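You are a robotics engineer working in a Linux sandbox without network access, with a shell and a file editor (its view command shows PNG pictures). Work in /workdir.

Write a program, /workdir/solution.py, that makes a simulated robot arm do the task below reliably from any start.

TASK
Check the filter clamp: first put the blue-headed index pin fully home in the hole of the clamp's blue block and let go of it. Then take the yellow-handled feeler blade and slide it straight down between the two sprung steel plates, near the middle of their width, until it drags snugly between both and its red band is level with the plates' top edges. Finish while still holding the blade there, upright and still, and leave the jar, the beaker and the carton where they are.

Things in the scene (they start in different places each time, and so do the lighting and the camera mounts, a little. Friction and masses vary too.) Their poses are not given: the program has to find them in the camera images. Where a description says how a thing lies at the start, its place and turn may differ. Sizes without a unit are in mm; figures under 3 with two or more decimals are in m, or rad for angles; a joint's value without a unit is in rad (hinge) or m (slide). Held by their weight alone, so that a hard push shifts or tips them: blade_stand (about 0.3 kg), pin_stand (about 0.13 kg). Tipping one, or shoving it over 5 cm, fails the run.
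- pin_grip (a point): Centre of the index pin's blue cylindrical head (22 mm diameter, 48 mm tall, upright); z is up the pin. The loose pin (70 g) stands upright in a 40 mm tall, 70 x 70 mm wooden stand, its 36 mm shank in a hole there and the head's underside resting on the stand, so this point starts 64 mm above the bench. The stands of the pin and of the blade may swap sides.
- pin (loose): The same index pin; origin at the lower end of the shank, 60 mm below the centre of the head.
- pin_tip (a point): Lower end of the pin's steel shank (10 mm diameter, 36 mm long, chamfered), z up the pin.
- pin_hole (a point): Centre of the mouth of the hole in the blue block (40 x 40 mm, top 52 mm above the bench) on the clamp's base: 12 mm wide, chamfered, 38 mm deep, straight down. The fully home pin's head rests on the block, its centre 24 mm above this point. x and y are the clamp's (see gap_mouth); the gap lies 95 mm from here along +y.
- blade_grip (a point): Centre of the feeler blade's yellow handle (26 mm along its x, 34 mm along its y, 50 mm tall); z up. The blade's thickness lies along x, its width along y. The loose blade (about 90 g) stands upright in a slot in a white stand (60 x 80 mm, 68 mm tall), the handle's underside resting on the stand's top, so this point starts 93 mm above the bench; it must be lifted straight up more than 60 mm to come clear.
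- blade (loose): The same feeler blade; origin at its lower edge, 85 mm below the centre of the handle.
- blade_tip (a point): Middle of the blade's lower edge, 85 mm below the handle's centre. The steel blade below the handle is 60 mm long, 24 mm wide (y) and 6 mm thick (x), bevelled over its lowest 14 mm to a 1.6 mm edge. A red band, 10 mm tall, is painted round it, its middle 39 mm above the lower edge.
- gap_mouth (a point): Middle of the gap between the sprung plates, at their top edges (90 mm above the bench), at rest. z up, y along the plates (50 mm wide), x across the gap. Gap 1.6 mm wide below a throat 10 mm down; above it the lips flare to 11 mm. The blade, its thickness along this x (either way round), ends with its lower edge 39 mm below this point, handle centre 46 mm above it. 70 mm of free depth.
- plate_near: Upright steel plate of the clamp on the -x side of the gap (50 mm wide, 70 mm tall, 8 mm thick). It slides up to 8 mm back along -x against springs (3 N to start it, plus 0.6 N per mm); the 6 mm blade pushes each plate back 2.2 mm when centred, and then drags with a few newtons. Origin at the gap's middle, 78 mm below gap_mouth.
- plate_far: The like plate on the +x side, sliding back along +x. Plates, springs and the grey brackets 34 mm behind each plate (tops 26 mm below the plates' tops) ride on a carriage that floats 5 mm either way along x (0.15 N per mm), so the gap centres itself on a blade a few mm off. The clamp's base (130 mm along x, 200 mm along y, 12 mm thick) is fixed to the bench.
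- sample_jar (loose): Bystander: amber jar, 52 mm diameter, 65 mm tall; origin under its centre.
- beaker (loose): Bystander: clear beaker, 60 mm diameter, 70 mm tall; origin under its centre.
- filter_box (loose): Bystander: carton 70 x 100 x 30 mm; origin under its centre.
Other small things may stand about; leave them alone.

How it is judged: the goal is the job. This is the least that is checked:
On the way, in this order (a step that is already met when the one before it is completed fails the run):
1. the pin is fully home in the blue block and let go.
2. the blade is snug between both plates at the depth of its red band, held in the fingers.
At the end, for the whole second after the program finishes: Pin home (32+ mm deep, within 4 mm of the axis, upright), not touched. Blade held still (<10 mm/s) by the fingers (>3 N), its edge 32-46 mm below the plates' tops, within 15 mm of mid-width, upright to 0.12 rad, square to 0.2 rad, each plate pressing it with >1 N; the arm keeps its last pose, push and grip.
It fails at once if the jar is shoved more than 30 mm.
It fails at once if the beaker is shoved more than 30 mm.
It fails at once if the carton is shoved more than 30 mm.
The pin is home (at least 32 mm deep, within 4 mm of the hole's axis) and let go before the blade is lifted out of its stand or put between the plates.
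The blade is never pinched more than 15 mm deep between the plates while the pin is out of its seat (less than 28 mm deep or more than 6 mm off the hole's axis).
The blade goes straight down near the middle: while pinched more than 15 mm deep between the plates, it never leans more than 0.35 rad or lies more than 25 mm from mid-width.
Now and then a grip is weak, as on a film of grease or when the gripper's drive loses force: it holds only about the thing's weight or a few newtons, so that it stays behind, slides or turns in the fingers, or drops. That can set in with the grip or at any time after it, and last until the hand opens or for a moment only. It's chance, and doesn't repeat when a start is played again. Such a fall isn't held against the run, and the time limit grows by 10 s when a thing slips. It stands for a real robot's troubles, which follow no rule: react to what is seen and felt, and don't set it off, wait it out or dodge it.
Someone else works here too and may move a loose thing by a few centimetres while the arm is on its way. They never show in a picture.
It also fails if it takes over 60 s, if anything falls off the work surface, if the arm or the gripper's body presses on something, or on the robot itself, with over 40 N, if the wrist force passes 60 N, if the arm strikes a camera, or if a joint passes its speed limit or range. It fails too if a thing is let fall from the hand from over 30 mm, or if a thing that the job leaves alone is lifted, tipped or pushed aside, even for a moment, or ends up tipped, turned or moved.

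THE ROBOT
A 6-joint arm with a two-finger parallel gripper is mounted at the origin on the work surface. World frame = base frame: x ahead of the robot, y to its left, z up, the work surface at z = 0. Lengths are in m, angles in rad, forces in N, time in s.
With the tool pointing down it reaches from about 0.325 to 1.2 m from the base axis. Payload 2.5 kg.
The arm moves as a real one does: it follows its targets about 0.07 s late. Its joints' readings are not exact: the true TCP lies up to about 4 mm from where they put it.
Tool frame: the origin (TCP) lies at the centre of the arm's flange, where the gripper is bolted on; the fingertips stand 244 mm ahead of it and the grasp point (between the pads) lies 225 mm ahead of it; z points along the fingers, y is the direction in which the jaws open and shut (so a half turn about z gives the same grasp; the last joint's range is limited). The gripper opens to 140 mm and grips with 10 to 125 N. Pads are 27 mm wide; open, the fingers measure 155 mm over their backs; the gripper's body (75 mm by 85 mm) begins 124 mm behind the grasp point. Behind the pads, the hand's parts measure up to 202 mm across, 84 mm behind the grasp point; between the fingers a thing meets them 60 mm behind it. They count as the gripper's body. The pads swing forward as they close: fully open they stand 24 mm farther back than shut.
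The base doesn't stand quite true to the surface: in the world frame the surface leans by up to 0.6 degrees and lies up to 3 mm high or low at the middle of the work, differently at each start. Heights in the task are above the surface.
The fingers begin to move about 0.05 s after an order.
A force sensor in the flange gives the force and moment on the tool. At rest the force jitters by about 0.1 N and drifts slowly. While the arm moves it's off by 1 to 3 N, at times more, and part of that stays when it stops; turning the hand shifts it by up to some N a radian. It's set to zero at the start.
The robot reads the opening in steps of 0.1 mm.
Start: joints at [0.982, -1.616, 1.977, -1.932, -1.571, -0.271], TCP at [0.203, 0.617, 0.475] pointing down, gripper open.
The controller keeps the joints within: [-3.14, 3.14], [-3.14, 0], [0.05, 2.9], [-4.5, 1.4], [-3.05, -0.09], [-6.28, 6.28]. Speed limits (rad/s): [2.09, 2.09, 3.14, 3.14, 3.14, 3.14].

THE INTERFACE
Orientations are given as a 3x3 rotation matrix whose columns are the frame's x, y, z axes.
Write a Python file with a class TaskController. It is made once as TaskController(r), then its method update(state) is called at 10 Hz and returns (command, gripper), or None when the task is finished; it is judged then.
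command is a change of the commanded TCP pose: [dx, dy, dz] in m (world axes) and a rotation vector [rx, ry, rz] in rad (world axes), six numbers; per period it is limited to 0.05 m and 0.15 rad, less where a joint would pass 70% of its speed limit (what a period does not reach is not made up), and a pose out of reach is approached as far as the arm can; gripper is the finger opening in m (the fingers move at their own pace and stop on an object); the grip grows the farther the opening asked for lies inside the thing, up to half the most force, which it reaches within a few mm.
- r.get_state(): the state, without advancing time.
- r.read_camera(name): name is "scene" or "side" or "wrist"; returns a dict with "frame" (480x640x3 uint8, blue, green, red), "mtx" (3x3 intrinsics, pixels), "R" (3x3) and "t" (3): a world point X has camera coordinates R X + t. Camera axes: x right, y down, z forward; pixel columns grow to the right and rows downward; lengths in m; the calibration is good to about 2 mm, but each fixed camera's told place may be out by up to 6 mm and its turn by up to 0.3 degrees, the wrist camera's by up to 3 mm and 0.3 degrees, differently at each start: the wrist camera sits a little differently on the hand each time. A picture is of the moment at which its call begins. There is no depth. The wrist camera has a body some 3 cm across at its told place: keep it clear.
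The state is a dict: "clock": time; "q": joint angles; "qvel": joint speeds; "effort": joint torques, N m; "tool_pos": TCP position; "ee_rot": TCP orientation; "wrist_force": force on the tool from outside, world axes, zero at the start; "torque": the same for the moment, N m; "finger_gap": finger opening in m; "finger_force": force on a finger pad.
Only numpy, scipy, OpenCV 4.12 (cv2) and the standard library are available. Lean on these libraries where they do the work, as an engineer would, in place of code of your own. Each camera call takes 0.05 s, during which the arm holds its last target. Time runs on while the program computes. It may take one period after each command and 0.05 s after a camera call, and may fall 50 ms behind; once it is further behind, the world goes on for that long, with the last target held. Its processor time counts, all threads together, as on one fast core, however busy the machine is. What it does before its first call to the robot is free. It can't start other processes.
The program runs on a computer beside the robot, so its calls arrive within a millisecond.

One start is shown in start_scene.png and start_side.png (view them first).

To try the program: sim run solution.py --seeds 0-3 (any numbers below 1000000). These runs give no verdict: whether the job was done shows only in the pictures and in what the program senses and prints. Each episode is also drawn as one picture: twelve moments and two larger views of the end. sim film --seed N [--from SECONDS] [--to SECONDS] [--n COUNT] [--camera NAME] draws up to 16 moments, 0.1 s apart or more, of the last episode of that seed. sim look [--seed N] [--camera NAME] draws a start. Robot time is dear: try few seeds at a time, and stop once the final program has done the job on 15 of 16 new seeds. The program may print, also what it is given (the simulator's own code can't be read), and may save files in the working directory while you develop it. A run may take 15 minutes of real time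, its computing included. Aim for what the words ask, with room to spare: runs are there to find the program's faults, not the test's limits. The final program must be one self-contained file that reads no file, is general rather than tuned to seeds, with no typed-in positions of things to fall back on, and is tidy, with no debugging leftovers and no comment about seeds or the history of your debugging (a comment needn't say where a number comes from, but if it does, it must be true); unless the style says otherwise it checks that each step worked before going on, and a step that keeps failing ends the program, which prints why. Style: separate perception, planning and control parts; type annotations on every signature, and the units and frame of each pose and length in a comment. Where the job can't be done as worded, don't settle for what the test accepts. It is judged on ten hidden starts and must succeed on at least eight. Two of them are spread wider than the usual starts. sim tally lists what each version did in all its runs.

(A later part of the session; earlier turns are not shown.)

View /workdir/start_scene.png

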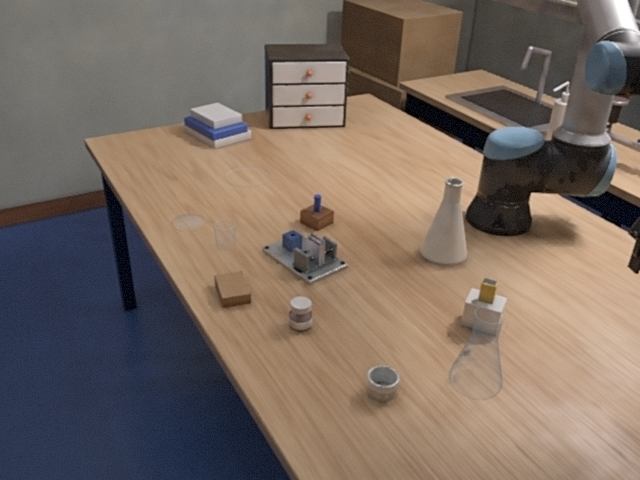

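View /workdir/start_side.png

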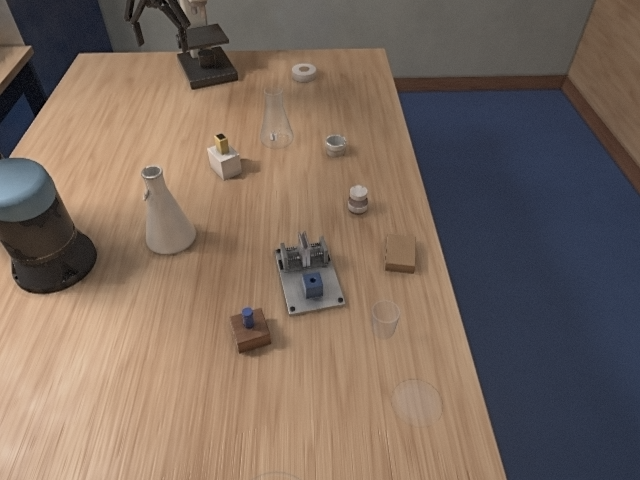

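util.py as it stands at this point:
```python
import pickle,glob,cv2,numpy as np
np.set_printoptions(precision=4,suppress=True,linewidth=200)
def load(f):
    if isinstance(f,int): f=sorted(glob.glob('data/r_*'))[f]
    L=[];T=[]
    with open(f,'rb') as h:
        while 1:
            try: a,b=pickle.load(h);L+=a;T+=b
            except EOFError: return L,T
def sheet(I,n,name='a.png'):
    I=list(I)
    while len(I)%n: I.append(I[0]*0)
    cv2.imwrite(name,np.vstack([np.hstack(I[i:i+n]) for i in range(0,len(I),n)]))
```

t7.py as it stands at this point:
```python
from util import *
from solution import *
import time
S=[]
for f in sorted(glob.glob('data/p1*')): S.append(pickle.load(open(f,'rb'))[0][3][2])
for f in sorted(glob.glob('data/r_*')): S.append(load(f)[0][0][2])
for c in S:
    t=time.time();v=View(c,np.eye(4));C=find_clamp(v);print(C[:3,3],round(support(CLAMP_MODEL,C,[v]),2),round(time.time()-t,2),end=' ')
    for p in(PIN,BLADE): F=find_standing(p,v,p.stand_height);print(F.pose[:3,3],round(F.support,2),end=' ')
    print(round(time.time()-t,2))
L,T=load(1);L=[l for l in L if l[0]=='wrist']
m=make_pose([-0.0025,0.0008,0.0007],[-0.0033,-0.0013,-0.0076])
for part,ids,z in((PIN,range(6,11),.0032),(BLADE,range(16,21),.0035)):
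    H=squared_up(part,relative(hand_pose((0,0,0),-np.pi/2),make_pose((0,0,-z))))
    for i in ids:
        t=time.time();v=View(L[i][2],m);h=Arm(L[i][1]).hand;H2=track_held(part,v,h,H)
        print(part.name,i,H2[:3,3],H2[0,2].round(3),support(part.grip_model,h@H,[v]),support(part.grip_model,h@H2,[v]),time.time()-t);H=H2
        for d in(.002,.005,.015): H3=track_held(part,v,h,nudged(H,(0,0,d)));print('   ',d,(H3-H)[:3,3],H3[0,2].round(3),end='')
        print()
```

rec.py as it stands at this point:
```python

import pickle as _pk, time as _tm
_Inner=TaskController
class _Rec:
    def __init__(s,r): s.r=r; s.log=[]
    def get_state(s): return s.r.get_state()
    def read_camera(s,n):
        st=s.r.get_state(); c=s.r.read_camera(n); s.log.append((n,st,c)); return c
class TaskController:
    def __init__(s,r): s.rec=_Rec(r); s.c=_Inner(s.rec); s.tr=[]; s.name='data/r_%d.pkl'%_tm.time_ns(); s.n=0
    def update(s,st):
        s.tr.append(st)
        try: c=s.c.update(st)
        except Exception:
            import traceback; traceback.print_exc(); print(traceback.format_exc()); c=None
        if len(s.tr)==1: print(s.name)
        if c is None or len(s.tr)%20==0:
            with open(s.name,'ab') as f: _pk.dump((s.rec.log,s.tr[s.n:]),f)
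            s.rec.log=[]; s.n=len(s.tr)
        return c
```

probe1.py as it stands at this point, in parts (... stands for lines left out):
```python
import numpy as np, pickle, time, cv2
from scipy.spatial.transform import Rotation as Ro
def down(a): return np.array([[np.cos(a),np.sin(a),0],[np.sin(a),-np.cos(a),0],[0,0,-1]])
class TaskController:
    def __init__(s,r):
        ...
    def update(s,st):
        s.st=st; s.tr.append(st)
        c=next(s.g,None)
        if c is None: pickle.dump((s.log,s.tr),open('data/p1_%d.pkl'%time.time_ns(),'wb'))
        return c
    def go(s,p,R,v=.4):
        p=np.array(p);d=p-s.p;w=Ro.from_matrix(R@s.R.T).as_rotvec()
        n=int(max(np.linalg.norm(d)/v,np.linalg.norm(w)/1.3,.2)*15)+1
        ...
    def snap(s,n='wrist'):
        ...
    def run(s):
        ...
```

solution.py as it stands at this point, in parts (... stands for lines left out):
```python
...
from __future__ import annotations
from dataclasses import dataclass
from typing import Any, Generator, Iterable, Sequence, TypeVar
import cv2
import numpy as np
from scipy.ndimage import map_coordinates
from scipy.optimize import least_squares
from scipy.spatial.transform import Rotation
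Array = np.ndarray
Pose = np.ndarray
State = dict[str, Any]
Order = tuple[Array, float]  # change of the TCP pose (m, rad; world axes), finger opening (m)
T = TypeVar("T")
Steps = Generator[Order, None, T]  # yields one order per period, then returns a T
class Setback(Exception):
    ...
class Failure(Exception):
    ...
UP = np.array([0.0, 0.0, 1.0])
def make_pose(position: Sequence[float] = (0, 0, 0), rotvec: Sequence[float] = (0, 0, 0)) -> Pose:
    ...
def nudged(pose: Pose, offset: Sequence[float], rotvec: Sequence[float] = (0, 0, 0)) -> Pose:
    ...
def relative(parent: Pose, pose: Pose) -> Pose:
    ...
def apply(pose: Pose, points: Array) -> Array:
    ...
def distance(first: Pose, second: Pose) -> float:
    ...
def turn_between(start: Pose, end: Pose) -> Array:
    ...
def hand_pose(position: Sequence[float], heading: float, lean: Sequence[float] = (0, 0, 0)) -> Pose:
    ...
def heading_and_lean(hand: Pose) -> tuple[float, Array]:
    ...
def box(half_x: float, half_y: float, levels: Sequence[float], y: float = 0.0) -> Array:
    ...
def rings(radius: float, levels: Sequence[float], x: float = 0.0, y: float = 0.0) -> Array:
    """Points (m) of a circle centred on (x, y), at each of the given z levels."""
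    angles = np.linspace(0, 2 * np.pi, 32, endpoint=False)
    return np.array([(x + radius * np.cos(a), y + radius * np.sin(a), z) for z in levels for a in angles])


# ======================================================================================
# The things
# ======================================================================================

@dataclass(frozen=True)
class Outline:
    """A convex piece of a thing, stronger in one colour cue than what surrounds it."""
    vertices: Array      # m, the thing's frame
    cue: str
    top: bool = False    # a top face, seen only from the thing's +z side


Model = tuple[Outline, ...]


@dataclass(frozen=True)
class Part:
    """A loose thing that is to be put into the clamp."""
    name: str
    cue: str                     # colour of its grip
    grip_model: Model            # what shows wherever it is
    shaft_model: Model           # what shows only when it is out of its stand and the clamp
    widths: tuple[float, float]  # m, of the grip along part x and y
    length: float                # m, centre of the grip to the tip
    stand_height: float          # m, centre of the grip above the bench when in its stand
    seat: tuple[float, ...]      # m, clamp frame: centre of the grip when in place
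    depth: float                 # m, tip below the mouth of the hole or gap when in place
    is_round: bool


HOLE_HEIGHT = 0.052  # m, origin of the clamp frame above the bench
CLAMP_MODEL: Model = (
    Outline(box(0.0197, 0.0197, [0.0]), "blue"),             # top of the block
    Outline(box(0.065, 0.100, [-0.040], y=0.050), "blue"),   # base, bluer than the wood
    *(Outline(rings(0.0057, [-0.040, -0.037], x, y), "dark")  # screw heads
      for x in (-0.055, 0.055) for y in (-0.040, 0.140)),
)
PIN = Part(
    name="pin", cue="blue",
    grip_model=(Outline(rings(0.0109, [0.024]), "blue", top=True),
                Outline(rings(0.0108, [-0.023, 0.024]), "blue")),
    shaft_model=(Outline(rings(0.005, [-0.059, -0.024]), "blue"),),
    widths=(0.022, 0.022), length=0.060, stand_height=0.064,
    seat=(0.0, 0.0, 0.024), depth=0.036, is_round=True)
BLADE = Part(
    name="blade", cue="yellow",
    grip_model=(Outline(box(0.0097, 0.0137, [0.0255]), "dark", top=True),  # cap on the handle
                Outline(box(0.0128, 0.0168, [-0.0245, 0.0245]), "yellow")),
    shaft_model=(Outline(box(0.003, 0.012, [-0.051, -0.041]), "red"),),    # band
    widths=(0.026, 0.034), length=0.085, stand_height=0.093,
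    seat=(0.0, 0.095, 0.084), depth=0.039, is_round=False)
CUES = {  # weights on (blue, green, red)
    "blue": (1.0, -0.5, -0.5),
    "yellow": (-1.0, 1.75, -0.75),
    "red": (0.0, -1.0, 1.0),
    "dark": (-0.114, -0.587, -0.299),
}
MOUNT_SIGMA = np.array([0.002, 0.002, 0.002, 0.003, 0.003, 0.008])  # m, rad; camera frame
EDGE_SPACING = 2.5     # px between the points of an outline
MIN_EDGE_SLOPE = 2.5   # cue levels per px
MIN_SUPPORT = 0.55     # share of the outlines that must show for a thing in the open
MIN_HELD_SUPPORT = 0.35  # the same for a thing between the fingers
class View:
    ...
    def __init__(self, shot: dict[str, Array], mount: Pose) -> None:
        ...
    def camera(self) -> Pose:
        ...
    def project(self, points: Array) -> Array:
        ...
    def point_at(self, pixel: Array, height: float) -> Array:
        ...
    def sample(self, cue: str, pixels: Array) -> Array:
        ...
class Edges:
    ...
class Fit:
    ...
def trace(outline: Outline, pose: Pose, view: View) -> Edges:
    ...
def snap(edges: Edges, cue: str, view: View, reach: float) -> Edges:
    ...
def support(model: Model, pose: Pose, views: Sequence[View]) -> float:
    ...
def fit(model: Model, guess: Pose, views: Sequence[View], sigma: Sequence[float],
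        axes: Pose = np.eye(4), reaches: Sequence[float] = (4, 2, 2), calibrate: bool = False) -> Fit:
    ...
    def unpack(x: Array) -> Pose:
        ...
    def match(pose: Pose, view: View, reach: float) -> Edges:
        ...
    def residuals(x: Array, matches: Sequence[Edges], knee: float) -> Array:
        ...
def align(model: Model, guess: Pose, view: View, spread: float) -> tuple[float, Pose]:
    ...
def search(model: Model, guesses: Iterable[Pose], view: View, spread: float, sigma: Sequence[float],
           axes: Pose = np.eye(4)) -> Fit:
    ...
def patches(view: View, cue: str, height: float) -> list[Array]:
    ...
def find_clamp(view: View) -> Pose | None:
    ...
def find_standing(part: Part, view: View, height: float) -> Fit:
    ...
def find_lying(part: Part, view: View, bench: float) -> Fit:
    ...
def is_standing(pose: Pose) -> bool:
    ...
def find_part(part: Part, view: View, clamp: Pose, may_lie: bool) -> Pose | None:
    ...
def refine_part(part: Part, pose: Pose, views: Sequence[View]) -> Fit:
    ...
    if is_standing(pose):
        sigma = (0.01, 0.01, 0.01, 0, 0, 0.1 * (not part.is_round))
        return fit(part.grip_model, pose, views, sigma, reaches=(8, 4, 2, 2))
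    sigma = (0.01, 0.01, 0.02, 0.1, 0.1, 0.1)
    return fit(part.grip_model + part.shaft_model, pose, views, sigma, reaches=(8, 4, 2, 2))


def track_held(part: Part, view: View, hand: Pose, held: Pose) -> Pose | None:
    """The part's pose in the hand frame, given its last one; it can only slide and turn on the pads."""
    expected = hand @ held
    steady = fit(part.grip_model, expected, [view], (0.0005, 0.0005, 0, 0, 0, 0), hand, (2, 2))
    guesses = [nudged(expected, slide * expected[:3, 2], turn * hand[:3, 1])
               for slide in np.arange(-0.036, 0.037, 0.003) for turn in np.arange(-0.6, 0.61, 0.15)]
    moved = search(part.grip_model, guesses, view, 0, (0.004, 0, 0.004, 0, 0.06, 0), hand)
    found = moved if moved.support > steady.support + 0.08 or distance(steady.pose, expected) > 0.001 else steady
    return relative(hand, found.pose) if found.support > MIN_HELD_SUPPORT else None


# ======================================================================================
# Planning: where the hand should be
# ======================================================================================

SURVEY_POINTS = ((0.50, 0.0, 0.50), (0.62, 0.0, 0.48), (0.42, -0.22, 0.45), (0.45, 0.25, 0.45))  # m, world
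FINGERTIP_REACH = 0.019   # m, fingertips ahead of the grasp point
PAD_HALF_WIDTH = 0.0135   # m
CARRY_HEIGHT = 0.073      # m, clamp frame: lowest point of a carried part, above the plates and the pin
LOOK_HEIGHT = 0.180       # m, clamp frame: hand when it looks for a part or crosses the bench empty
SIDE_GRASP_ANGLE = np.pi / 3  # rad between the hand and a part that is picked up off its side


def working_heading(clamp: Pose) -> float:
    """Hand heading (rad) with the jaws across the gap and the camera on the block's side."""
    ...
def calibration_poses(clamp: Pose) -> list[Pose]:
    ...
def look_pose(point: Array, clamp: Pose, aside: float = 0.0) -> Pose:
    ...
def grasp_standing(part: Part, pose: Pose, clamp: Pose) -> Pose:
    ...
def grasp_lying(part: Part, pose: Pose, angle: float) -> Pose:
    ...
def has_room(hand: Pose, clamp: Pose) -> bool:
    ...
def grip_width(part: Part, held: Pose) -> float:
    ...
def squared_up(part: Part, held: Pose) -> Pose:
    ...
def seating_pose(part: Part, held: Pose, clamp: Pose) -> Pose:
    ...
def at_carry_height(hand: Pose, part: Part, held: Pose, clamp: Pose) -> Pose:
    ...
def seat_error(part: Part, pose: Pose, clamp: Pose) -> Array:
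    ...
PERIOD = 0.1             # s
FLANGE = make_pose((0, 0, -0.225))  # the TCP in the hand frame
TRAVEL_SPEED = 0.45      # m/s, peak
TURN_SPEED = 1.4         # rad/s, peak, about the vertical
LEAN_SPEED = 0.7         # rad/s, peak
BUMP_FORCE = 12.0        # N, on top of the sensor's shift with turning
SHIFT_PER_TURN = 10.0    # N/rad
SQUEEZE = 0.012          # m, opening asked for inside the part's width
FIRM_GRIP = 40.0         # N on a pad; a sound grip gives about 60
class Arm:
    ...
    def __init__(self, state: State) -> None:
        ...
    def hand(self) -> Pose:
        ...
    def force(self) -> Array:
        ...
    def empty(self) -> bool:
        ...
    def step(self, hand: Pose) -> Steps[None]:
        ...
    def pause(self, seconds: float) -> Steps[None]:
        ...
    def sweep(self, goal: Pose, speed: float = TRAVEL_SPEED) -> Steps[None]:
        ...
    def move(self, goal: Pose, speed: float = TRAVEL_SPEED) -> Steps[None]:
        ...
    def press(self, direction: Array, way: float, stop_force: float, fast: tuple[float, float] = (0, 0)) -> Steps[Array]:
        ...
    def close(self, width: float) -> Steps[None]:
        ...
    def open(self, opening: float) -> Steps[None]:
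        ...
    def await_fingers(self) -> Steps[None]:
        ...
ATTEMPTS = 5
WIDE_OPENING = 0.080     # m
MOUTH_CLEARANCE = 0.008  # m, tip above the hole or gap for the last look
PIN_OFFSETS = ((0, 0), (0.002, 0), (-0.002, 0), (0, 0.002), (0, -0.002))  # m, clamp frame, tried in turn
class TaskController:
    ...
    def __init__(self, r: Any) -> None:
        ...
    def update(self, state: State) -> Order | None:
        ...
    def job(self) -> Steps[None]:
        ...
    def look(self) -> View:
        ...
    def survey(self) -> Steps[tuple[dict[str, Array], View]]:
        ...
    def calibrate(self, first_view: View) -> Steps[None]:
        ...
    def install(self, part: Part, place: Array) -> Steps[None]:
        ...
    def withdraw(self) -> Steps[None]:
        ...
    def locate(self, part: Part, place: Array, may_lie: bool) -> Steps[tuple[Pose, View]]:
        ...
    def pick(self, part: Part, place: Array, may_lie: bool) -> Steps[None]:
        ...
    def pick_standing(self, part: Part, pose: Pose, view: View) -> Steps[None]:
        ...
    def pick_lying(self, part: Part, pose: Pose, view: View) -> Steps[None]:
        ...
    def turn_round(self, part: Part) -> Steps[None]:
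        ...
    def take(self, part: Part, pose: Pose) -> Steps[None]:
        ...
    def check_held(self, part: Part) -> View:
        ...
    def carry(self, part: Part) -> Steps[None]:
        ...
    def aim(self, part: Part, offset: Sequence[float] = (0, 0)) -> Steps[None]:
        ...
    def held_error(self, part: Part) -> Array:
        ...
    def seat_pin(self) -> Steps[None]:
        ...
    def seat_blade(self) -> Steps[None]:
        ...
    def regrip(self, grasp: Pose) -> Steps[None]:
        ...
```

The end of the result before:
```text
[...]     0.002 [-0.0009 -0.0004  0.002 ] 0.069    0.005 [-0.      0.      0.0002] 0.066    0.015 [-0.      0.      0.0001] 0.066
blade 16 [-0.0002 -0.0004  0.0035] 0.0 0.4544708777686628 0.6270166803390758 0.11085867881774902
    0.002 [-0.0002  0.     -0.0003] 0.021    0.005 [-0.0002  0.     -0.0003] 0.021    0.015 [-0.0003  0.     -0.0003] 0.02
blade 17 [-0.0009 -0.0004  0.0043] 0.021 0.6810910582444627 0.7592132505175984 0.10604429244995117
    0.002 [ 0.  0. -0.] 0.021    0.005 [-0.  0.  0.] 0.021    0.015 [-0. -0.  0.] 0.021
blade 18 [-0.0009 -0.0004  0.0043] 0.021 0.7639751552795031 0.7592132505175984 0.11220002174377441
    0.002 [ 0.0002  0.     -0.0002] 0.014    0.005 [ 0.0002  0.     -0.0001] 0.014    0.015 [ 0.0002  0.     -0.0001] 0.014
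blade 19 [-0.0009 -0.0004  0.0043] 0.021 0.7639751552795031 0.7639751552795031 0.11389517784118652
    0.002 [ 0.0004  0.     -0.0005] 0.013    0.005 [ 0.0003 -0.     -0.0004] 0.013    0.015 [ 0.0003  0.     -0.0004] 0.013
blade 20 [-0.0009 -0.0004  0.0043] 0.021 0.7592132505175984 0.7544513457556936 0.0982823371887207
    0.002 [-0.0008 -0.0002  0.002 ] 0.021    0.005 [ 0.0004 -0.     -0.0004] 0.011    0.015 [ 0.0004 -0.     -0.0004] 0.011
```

```bash
cd /workdir; cat > t8.py <<'E'
from util import *
from solution import *
L,T=load(1);L=[l for l in L if l[0]=='wrist']
m=make_pose([-0.0025,0.0008,0.0007],[-0.0033,-0.0013,-0.0076])
V=[View(L[i][2],m) for i in (13,14,15)]
P=find_standing(BLADE,V[0],.09).pose
def cost(M):
    F=fit(M,P,V,(.01,.01,.01,0,0,.1),reaches=(6,3,2,2));d=[]
    for o in M:
        d.append(np.concatenate([np.sum((e.pixels-v.project(apply(F.pose,e.points)))*e.normals,1) for v in V for e in [snap(trace(o,F.pose,v),o.cue,v,2)]]))
    return np.mean(np.log1p(4*np.concatenate(d)**2)),F.pose[:3,3],F.support
R=[]
for hx in(.0094,.0097,.01):
  for hy in(.013,.0133,.0136,.014):
    for zt in(.0255,.026,.027,.028,.029):
      for rz in (.0245,.0235):
        R.append((*cost((Outline(box(hx,hy,[.025,zt]),'dark',True),Outline(box(.0128,.0168,[-rz,rz]),'yellow'))),hx,hy,zt,rz))
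for r in sorted(R,key=lambda r:r[0])[:8]:print(r)
sheet([cv2.resize(L[i][2]['frame'][230:350,230:350],None,fx=7,fy=7,interpolation=cv2.INTER_CUBIC) for i in(15,17,5,7)],2)
E
python3 t8.py
```

View /workdir/a.png

```text
(np.float64(0.5731511868419812), array([ 0.4417, -0.2135,  0.0927]), 0.8824337865227392, 0.0097, 0.0136, 0.026, 0.0235)
(np.float64(0.5733239211028129), array([ 0.4417, -0.2135,  0.0931]), 0.8715321546160499, 0.0097, 0.0136, 0.0255, 0.0235)
(np.float64(0.5828892637343945), array([ 0.4418, -0.2135,  0.0922]), 0.8674028902045152, 0.0097, 0.0136, 0.026, 0.0245)
(np.float64(0.5831798997547895), array([ 0.4418, -0.2134,  0.0925]), 0.8828522465896927, 0.0097, 0.014, 0.0255, 0.0235)
(np.float64(0.6174556340849516), array([ 0.4417, -0.2135,  0.0924]), 0.8689752172485403, 0.0097, 0.0136, 0.0255, 0.0245)
(np.float64(0.624453526873748), array([ 0.4418, -0.2134,  0.0917]), 0.8615566594903478, 0.0097, 0.0136, 0.027, 0.0245)
(np.float64(0.6364088491511818), array([ 0.4418, -0.2133,  0.0921]), 0.8765433624023027, 0.0097, 0.014, 0.0255, 0.0245)
(np.float64(0.6412914189863771), array([ 0.4418, -0.2133,  0.0923]), 0.8864720685021977, 0.0097, 0.014, 0.026, 0.0235)
```

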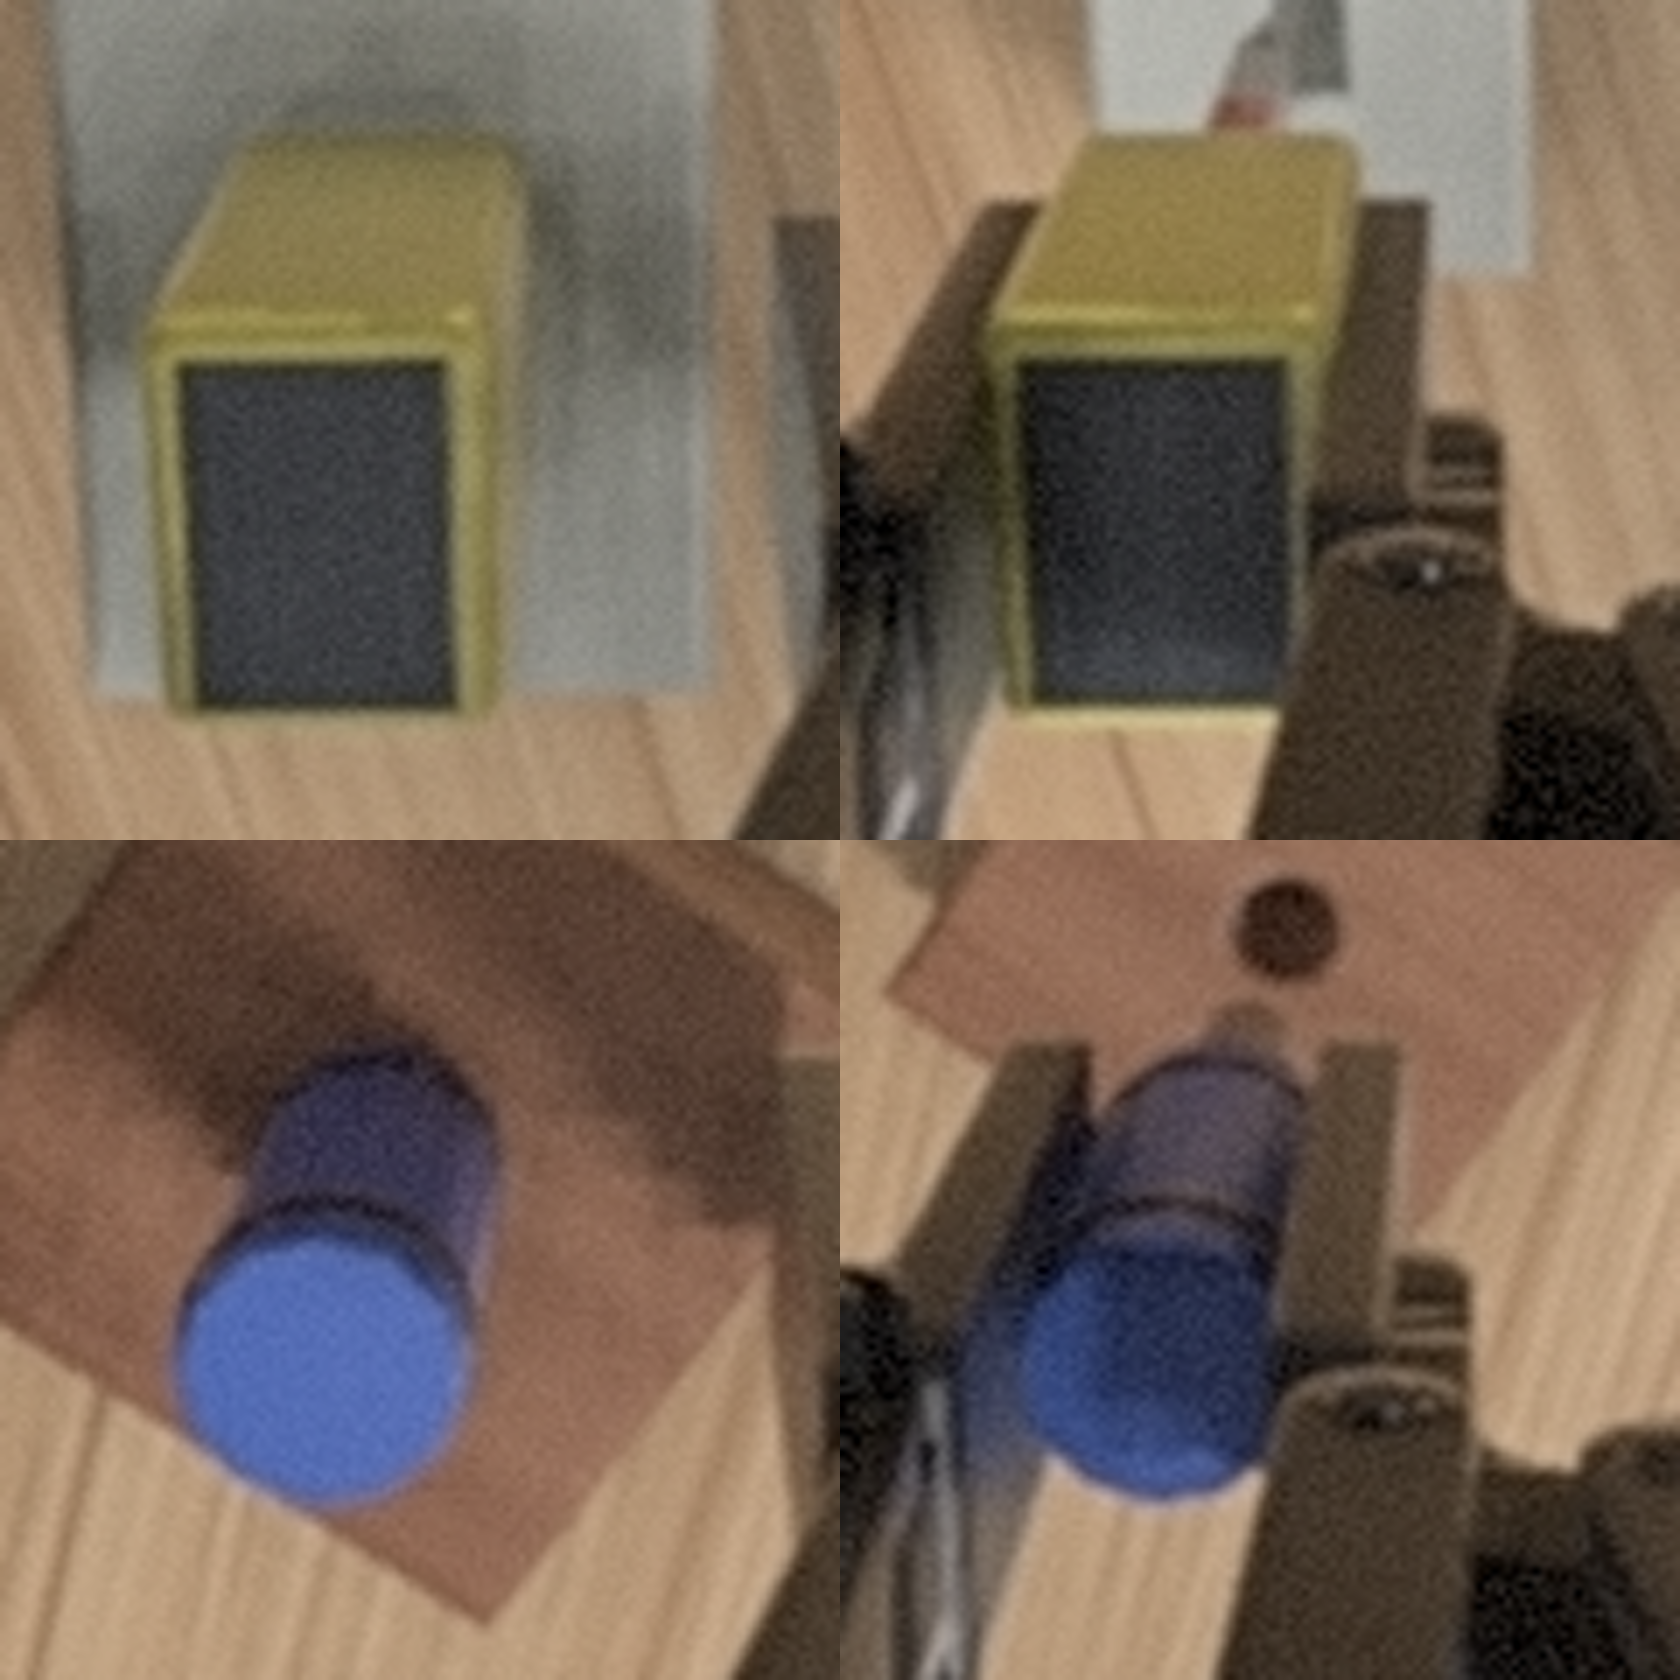

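```bash
cd /workdir; python3 - <<'E'
s=open('/workdir/solution.py').read()
s=s.replace('''box(0.0097, 0.0137, [0.0255])''','''box(0.0097, 0.0136, [0.025, 0.026])''')
s=s.replace('''Outline(box(0.0128, 0.0168, [-0.0245, 0.0245]), "yellow")),''','''Outline(np.vstack([box(0.013, 0.015, [-0.023, 0.023]), box(0.011, 0.017, [-0.023, 0.023]),
                                   box(0.011, 0.015, [-0.025, 0.025])]), "yellow")),     # rounded handle''')
a=s.index('def track_held');b=s.index('# =====',a)
s=s[:a]+'''def track_held(part: Part, view: View, hand: Pose, held: Pose) -> Pose | None:
    """The part's pose in the hand frame, given its last one.

    The simplest account of the picture wins: it has stayed put, it has slid along its own
    axis, or it has also turned on the pads.
    """
    model, expected = part.grip_model, hand @ held
    stayed = fit(model, expected, [view], (0.001, 0.001, 0, 0, 0, 0), hand, (2, 2))
    slides = [expected @ make_pose(slide * UP) for slide in np.arange(-0.039, 0.04, 0.003)]
    slid = search(model, slides, view, 0, (0, 0, 0.004, 0, 0, 0), expected)
    turns = [nudged(pose, (0, 0, 0), turn * hand[:3, 1]) for pose in slides for turn in np.arange(-0.9, 0.91, 0.15)]
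    turned = search(model, turns, view, 0, (0.004, 0, 0.004, 0, 0.08, 0), hand)
    best = Fit(expected, stayed.support if distance(stayed.pose, expected) < 0.0006 else 0.0)
    for account in (slid, turned):
        if account.support > best.support + 0.1:
            best = account
    return relative(hand, best.pose) if best.support > MIN_HELD_SUPPORT else None


'''+s[b:]
open('/workdir/solution.py','w').write(s)
s=open('rec.py').read()
s=s.replace("_Inner=TaskController","""_Inner=TaskController
_ch=_Inner.check_held
def _check(s,part):
    h=s.held;v=_ch(s,part)
    if np.abs(h-s.held).max()>1e-6 or support(part.grip_model,s.arm.hand@s.held,[v])<.42: print('  [held %.1f]'%s.arm.state['clock'],(h[:3,3]*1e3).round(1),'->',(s.held[:3,3]*1e3).round(1),'pitch',round(s.held[0,2],3),'sup',round(support(part.grip_model,s.arm.hand@s.held,[v]),2),'F',round(s.arm.state['finger_force']))
    return v
_Inner.check_held=_check
""").replace("traceback.print_exc(); ","").replace("_pk.dump((s.rec.log,s.tr[s.n:]),f)","_pk.dump((s.rec.log,s.tr[s.n:]),f)").replace("s.tr.append(st)","s.tr.append(dict(st,mount=s.c.mount,clamp=s.c.clamp,held=s.c.held,gripping=s.c.arm.gripping))")
s=s.replace("        return c\n","""        if c is None:
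            w=[round(t['clock'],1) for t in s.tr if t['gripping'] and t['finger_force']<45]
            if w: print('  [weak]',w[0],w[-1],len(w),min(round(t['finger_force'],1) for t in s.tr if t['gripping']))
        return c
""") if s.count("        return c\n")==1 else 1/0
open('rec.py','w').write(s)
E
python3 t7.py | tail -20; cat solution.py rec.py > dev.py; sim run dev.py --seeds 2-5
```

```text
pin 6 [-0.      0.      0.0032] 0.0 0.5171830985915493 0.5171830985915493 0.18479466438293457
    0.002 [-0.      0.     -0.0004] -0.0    0.005 [-0.      0.     -0.0004] -0.0    0.015 [ 0.      0.     -0.0004] -0.0
pin 7 [0.     0.     0.0032] 0.0 0.5983098591549296 0.5983098591549296 0.1792294979095459
    0.002 [ 0. -0. -0.] 0.0    0.005 [ 0. -0. -0.] 0.0    0.015 [ 0. -0. -0.] 0.0
pin 8 [0.     0.     0.0032] 0.0 0.5419718309859155 0.5419718309859155 0.17731547355651855
    0.002 [-0.      0.     -0.0007] 0.0    0.005 [-0.      0.     -0.0007] 0.0    0.015 [-0.      0.     -0.0007] 0.0
pin 9 [0.     0.     0.0032] 0.0 0.5519718309859155 0.5519718309859155 0.1867539882659912
    0.002 [ 0.     -0.     -0.0007] 0.0    0.005 [ 0.     -0.     -0.0007] 0.0    0.015 [ 0.      0.     -0.0007] 0.0
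pin 10 [ 0.      0.     -0.0025] 0.0 0.09929577464788733 0.541467938526762 0.1739649772644043
    0.002 [ 0.  0. -0.] 0.0    0.005 [-0.  0. -0.] 0.0    0.015 [ 0. -0. -0.] 0.0
blade 16 [0.     0.     0.0023] 0.0 0.6306479113384484 0.6483044885324328 0.17780780792236328
    0.002 [ 0.  0. -0.] 0.0    0.005 [ 0.  0. -0.] 0.0    0.015 [ 0.  0. -0.] 0.0
blade 17 [0.     0.     0.0023] 0.0 0.7962572112002251 0.7962572112002251 0.18041086196899414
    0.002 [ 0.     -0.      0.0002] 0.0    0.005 [ 0.     -0.      0.0002] 0.0    0.015 [ 0.     -0.      0.0003] 0.0
blade 18 [-0.      0.      0.0023] -0.0 0.8132826790488251 0.8132826790488251 0.1764521598815918
    0.002 [0.     0.     0.0004] -0.0    0.005 [0.     0.     0.0004] -0.0    0.015 [-0.      0.      0.0004] -0.0
blade 19 [-0.      0.      0.0023] -0.0 0.8083579569438581 0.8083579569438581 0.19797945022583008
    0.002 [0.     0.     0.0003] -0.0    0.005 [0.     0.     0.0003] -0.0    0.015 [ 0.     -0.      0.0003] -0.0
blade 20 [-0.     -0.      0.0023] -0.0 0.8277754326720135 0.8277754326720135 0.17676615715026855
    0.002 [ 0.     -0.      0.0004] -0.0    0.005 [-0.      0.      0.0004] -0.0    0.015 [ 0.     -0.      0.0004] -0.0
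seed 2: ran (31.98 s, 1.53 s of it while the program computed)
  peaks (forces smoothed over 0.04 s; joint_speed as a share of its limit): {'wrist_N': 24.14, 'joint_speed': 0.46}
  printed:
    data/r_1799217926738630796.pkl
      [held 18.3] [ 0.2 -0.3  2.8] -> [-3.5 -0.3  7.5] pitch 0.071 sup 0.54 F 63
    Pin seen [ 1.4  1.  -1.8] mm from home (clamp frame).
    Blade seen [ 0.1 -0.   0. ] mm from its place (clamp frame), leaning 0.000 rad; drag 2.2 N.
    Done: the pin is home and the blade is held between the plates.
seed 3: ran (56.28 s, 2.38 s of it while the program computed)
  peaks (forces smoothed over 0.04 s; joint_speed as a share of its limit): {'wrist_N': 23.64, 'joint_speed': 0.47}
  printed:
    data/r_1799217926849048351.pkl
      [held 10.9] [ 0.2 -0.   2.9] -> [-0.2 -0.   2.5] pitch 0.037 sup 0.56 F 18
    10.9 s, pin: the grip is weak; taking it again.
      [held 13.2] [ 0.2 -0.   3. ] -> [ 0.2 -0.   1.8] pitch 0.044 sup 0.49 F 61
      [held 16.1] [ 0.2 -0.   1.8] -> [ 0.2 -0.   1.8] pitch 0.044 sup 0.3 F 61
      [held 17.0] [ 0.2 -0.   1.8] -> [ 0.2 -0.   1.8] pitch 0.044 sup 0.33 F 61
      [held 20.5] [ 0.2 -0.   1.8] -> [ 0.2 -0.   1.8] pitch 0.044 sup 0.37 F 63
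    Pin seen [ 1.1  1.3 -4.5] mm from home (clamp frame).
    21.9 s, pin: it is not home.
    31.7 s, pin: it is no longer where it was seen.
    41.5 s, pin: it is no longer where it was seen.
      [held 45.1] [ 0.2 -0.5  0.7] -> [ 0.2 -0.5  0.7] pitch -0.0 sup 0.36 F 61
      [held 46.0] [ 0.2 -0.5  0.7] -> [ 0.2 -0.5  0.7] pitch -0.0 sup 0.41 F 61
      [held 46.6] [ 0.2 -0.5  0.7] -> [ 0.2 -0.5  0.7] pitch -0.0 sup 0.39 F 61
      [held 47.6] [ 0.2 -0.5  0.7] -> [  5.8  -0.5 -10. ] pitch -0.009 sup 0.49 F 61
      [held 48.6] [  5.8  -0.5 -10. ] -> [  5.8  -0.5 -10. ] pitch -0.009 sup 0.41 F 62
    48.6 s, pin: it stopped 42 mm short; aiming again.
    50.4 s, pin: it stopped 43 mm short; aiming again.
    52.3 s, pin: it stopped 42 mm short; aiming again.
      [held 54.1] [  5.8  -0.5 -10. ] -> [  5.8  -0.5 -10. ] pitch -0.009 sup 0.42 F 62
    54.1 s, pin: it stopped 43 mm short; aiming again.
    54.7 s, pin: the hand bumped into something.
    55.0 s, pin: the hand bumped into something.
    Stopped: the pin was not in place after 5 attempts.
      [weak] 10.5 11.6 10 18.2
seed 4: stopped at 22.49 s: the force at the wrist passed 60 N (22.49 s, 0.84 s of it while the program computed)
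  peaks (forces smoothed over 0.04 s; joint_speed as a share of its limit): {'wrist_N': 63.59, 'joint_speed': 0.47}
  printed:
    data/r_1799217926882573161.pkl
      [held 13.1] [0.3 0.4 2.4] -> [0.3 0.4 2.4] pitch 0.0 sup 0.31 F 61
      [held 14.1] [0.3 0.4 2.4] -> [0.3 0.4 2.4] pitch 0.0 sup 0.31 F 61
      [held 17.7] [0.3 0.4 2.4] -> [0.3 0.4 2.4] pitch 0.0 sup 0.39 F 62
    Pin seen [ 2.   0.8 -3.9] mm from home (clamp frame).
    19.1 s, pin: it is not home.
seed 5: ran (35.37 s, 1.57 s of it while the program computed)
  peaks (forces smoothed over 0.04 s; joint_speed as a share of its limit): {'wrist_N': 17.56, 'joint_speed': 0.49}
  printed:
    data/r_1799217926911159383.pkl
      [held 14.8] [0.1 0.4 2.8] -> [-1.   0.4  4.2] pitch 0.035 sup 0.65 F 61
    Pin seen [ 1.2  0.6 -2.5] mm from home (clamp frame).
    Blade seen [ 0.1 -0.   0. ] mm from its place (clamp frame), leaning 0.000 rad; drag 0.8 N.
    Done: the pin is home and the blade is held between the plates.
seed 2 drawn, picture: /workdir/pics/film_10_2.png
seed 3 drawn, picture: /workdir/pics/film_10_3.png
seed 4 drawn, picture: /workdir/pics/film_10_4.png
seed 5 drawn, picture: /workdir/pics/film_10_5.png
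4 run
```

```bash
cd /workdir; cat >> util.py <<'E'
def views(f):
    import solution as S
    L,T=load(f);out=[]
    for n,st,c in L:
        t=min(T,key=lambda t:abs(t['clock']-st['clock']-.1))
        v=S.View(c,T[-1]['mount']);v.img=c['frame'];v.st=st;v.t=t;v.hand=S.Arm(st).hand;out.append(v)
    return out,T
def crop(v,items=(),c=(290,280),r=60,s=4,img=None):
    import solution as S
    x,y=int(np.clip(c[0]-r,0,640-2*r)),int(np.clip(c[1]-r,0,480-2*r))
    I=cv2.resize((v.img if img is None else img)[y:y+2*r,x:x+2*r],None,fx=s,fy=s,interpolation=cv2.INTER_CUBIC)
    for M,P in items:
        for o in M:
            for p in S.trace(o,P,v).pixels: cv2.circle(I,tuple(np.int32((p-(x,y)+.5)*s)),1,(0,255,0),-1)
    cv2.putText(I,'%.1f'%v.st['clock'],(5,20),0,.7,(255,255,255),2);return I
E
cat > t9.py <<'E'
from util import *
from solution import *
I=[]
for k in(2,3,4,5):
    V,T=views(k)
    j=[i for i,v in enumerate(V) if abs(v.st['finger_gap']-.05)<.002][0]
    for v in V[j-3:j+2]:
        I.append(crop(v,[(CLAMP_MODEL,v.t['clamp']),(PIN.grip_model,v.hand@v.t['held'] if v.st['finger_gap']<.03 else v.t['clamp']@make_pose(PIN.seat))],c=(295,275) if v is not V[j+1] else (295,175),r=65,s=3))
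    print(T[-1]['mount'][:3,3],turn_between(np.eye(4),T[-1]['mount']))
    t0=V[j-2].st['clock'];f0=V[j-2].st['wrist_force']
    print([(round((relative(t['clamp'],Arm(t).hand@t['held'])[2,3]-.024)*1e3,1),*(t['wrist_force']-f0).round().astype(int).tolist()) for t in T if t0<t['clock']<V[j].st['clock']])
sheet(I,5)
V,T=views(4)
for t in T[-30:]: print(round(t['clock'],1),relative(t['clamp'],Arm(t).hand)[:3,3],t['wrist_force'].round(),t['finger_gap'])
E
python3 t9.py | sed 's/np.float64//g'
```

View /workdir/a.png

```text
[-0.0001  0.0019  0.0011] [-0.002   0.0003 -0.0025]
[((44.0), 0, 0, 0), ((43.9), 0, 0, 0), ((43.9), -1, 0, 0), ((43.9), -1, 0, 0), ((43.6), 0, 0, 0), ((42.6), 0, 0, 1), ((41.6), -1, 0, 1), ((40.6), 0, 0, 0), ((39.6), 0, 0, 0), ((38.6), -1, 0, 0), ((37.6), 0, 0, 1), ((36.6), -1, 0, 1), ((35.6), -1, 0, 0), ((34.6), 0, -1, 0), ((33.6), 0, 0, 0), ((32.6), 0, 0, 0), ((31.6), 0, -1, 0), ((30.6), 0, 0, 0), ((29.6), -1, -1, 0), ((27.9), 0, -1, 0), ((24.9), 0, 0, 0), ((21.9), 0, 0, 0), ((18.9), -1, 0, 0), ((15.9), 0, 0, 0), ((12.9), -1, 0, 0), ((9.9), 0, 0, -1), ((6.9), 0, 0, 0), ((4.6), 0, -1, 0), ((3.5), 0, 0, 0), ((2.6), -1, 0, 0), ((1.6), 0, -1, 0), ((0.6), -1, 0, 4), ((0.3), -5, 1, 22), ((0.3), -6, 2, 25), ((-5.0), 0, 0, 0), ((-5.6), 0, 0, 1), ((-5.7), 0, 0, 1)]
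[-0.0003 -0.0008  0.0004] [-0.0037 -0.002  -0.0061]
[((43.9), 0, 0, 0), ((43.9), 0, 0, 0), ((43.9), 0, 0, 0), ((43.9), 0, 0, 0), ((43.6), 0, 0, 0), ((42.6), 0, 0, 0), ((41.6), 0, 0, 0), ((40.6), 0, -1, 0), ((39.6), 0, -1, 0), ((38.6), 1, -1, 0), ((37.6), 1, -1, 0), ((36.6), 0, -1, 0), ((35.6), 1, -2, 0), ((34.6), 1, 0, 0), ((33.6), 0, 0, 0), ((32.6), 0, 2, 2), ((31.5), 0, 3, 1), ((30.5), 0, 3, 0), ((29.5), 0, 2, 0), ((27.8), -1, 2, 1), ((24.8), 0, 2, 0), ((21.8), 0, 1, 1), ((18.8), 0, 2, 0), ((15.8), 0, 2, 0), ((12.8), 0, 3, 1), ((9.8), 1, 2, 0), ((6.8), 0, 2, 1), ((4.5), 0, 3, 1), ((3.5), 0, 2, 0), ((2.5), 0, 2, 0), ((1.5), -1, 2, 0), ((1.0), -5, 3, 16), ((0.9), -8, 5, 22), ((0.5), -1, -1, -1), ((0.1), 0, 0, 0), ((-0.0), 0, 0, 0)]
[-0.0005 -0.0006  0.0004] [-0.0023 -0.0014 -0.0072]
[((43.9), 0, 0, 0), ((44.0), 0, 0, 0), ((43.9), 0, 0, 0), ((43.9), 0, 0, 0), ((43.6), 0, 0, 0), ((42.6), 0, 0, 0), ((41.6), 0, 0, 0), ((40.6), -1, -1, 0), ((39.6), 0, 0, -1), ((38.6), 0, -1, 0), ((37.6), 0, 0, 0), ((36.6), -1, 0, 0), ((35.6), 0, 0, 0), ((34.6), -1, 0, 0), ((33.6), -1, 0, 0), ((32.6), -1, 0, 1), ((31.6), -1, 0, 0), ((30.6), -1, 0, 0), ((29.6), -2, 0, 0), ((27.9), -1, 0, -1), ((24.9), -1, 0, 0), ((21.9), -1, 0, 1), ((18.8), 0, 0, -1), ((15.8), 0, -1, 0), ((12.9), -1, 0, 0), ((9.9), -1, 0, 0), ((6.9), -1, 0, 0), ((4.6), -1, 1, 0), ((3.6), -1, 0, 0), ((2.6), -1, 0, 0), ((1.6), -1, 1, 0), ((0.6), 0, 0, 0), ((-0.1), -2, 1, 13), ((-0.1), -3, 2, 16), ((-0.5), 0, 1, 0), ((-1.0), 0, 0, 1), ((-1.0), 0, 0, 1)]
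[-0.     -0.0017  0.0005] [ 0.     -0.0002 -0.0007]
[((44.0), 0, 0, 0), ((43.9), -1, 0, 0), ((43.9), 0, 0, 0), ((43.9), 0, 0, 0), ((43.6), 0, 0, 0), ((42.6), -1, 0, 0), ((41.6), 0, 0, 1), ((40.6), 0, 0, 1), ((39.6), 0, 0, 1), ((38.6), 0, 0, 1), ((37.6), 0, 0, 1), ((36.6), 0, 0, 1), ((35.6), 0, 0, 1), ((34.5), 0, 0, 1), ((33.6), 1, -1, 1), ((32.6), 1, 0, 1), ((31.6), 1, 1, 2), ((30.6), 0, 3, 4), ((29.6), 1, 3, 2), ((27.8), 0, 3, 2), ((24.8), 1, 4, 2), ((21.8), 0, 3, 1), ((18.8), 0, 2, 1), ((15.8), 0, 2, 1), ((12.8), 1, 2, 1), ((9.8), 0, 2, 1), ((6.8), 0, 1, 1), ((4.5), 0, 2, 1), ((3.5), 0, 2, 1), ((2.5), 0, 2, 2), ((1.5), 1, 2, 2), ((0.5), 1, 2, 1), ((-0.5), 1, 2, 2), ((-1.4), -2, 3, 12), ((-1.5), -5, 5, 18), ((-1.7), 1, 0, 2), ((-2.0), 1, 0, 1), ((-2.0), 1, 0, 1)]
18.5 [-0.0005  0.0002  0.061 ] [ 7.  6. -3.] 0.049995
18.6 [ 0.0008 -0.0003  0.0961] [7. 5. 1.] 0.049995
18.7 [0.0011 0.0054 0.1106] [7. 5. 3.] 0.059893
18.8 [0.0005 0.0259 0.1106] [ 7.  4. -1.] 0.079689
18.9 [0.0001 0.0497 0.1101] [8. 5. 1.] 0.07999200000000001
19.0 [-0.0001  0.0597  0.11  ] [8. 6. 1.] 0.07999200000000001
19.1 [-0.      0.0602  0.11  ] [ 8.  5. -0.] 0.07999200000000001
19.2 [-0.      0.06    0.1101] [ 8.  5. -0.] 0.07999200000000001
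19.3 [0.     0.06   0.1103] [ 8.  5. -0.] 0.07999200000000001
19.4 [-0.0004  0.0634  0.114 ] [ 6.  5. -1.] 0.07999200000000001
19.5 [-0.0006  0.0766  0.1293] [ 7.  5. -2.] 0.07999200000000001
19.6 [-0.0002  0.0973  0.1542] [ 9.  6. -0.] 0.07999200000000001
19.7 [0.0002 0.1137 0.1744] [7. 6. 1.] 0.07999200000000001
19.8 [-0.      0.1196  0.1813] [8. 6. 1.] 0.07999200000000001
19.9 [-0.0004  0.1199  0.1811] [8. 6. 0.] 0.07999200000000001
20.1 [-0.0002  0.1135  0.1808] [8. 7. 0.] 0.07999200000000001
20.2 [0.0011 0.0921 0.1807] [9. 7. 1.] 0.07999200000000001
20.3 [0.0024 0.067  0.1805] [8. 4. 1.] 0.07999200000000001
20.4 [0.0029 0.0566 0.1804] [8. 5. 0.] 0.07999200000000001
20.5 [0.0029 0.056  0.1804] [8. 7. 0.] 0.07999200000000001
20.6 [0.0033 0.0541 0.1769] [8. 7. 2.] 0.07999200000000001
20.7 [0.0037 0.0457 0.1609] [8. 6. 2.] 0.07999200000000001
20.8 [0.0035 0.0309 0.132 ] [8. 6. 1.] 0.07999200000000001
20.9 [0.0027 0.0151 0.101 ] [ 6.  5. -1.] 0.07999200000000001
21.0 [0.0017 0.0046 0.0799] [ 6.  5. -1.] 0.07999200000000001
21.1 [0.0018 0.001  0.0733] [ 7.  6. -0.] 0.07999200000000001
21.2 [0.0022 0.0008 0.0734] [8. 6. 1.] 0.07999200000000001
21.4 [0.0025 0.0009 0.0726] [8. 6. 1.] 0.07999200000000001
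21.5 [0.0027 0.0011 0.0681] [7. 7. 1.] 0.07999200000000001
21.6 [0.0028 0.0015 0.0588] [7. 6. 2.] 0.07999200000000001
```

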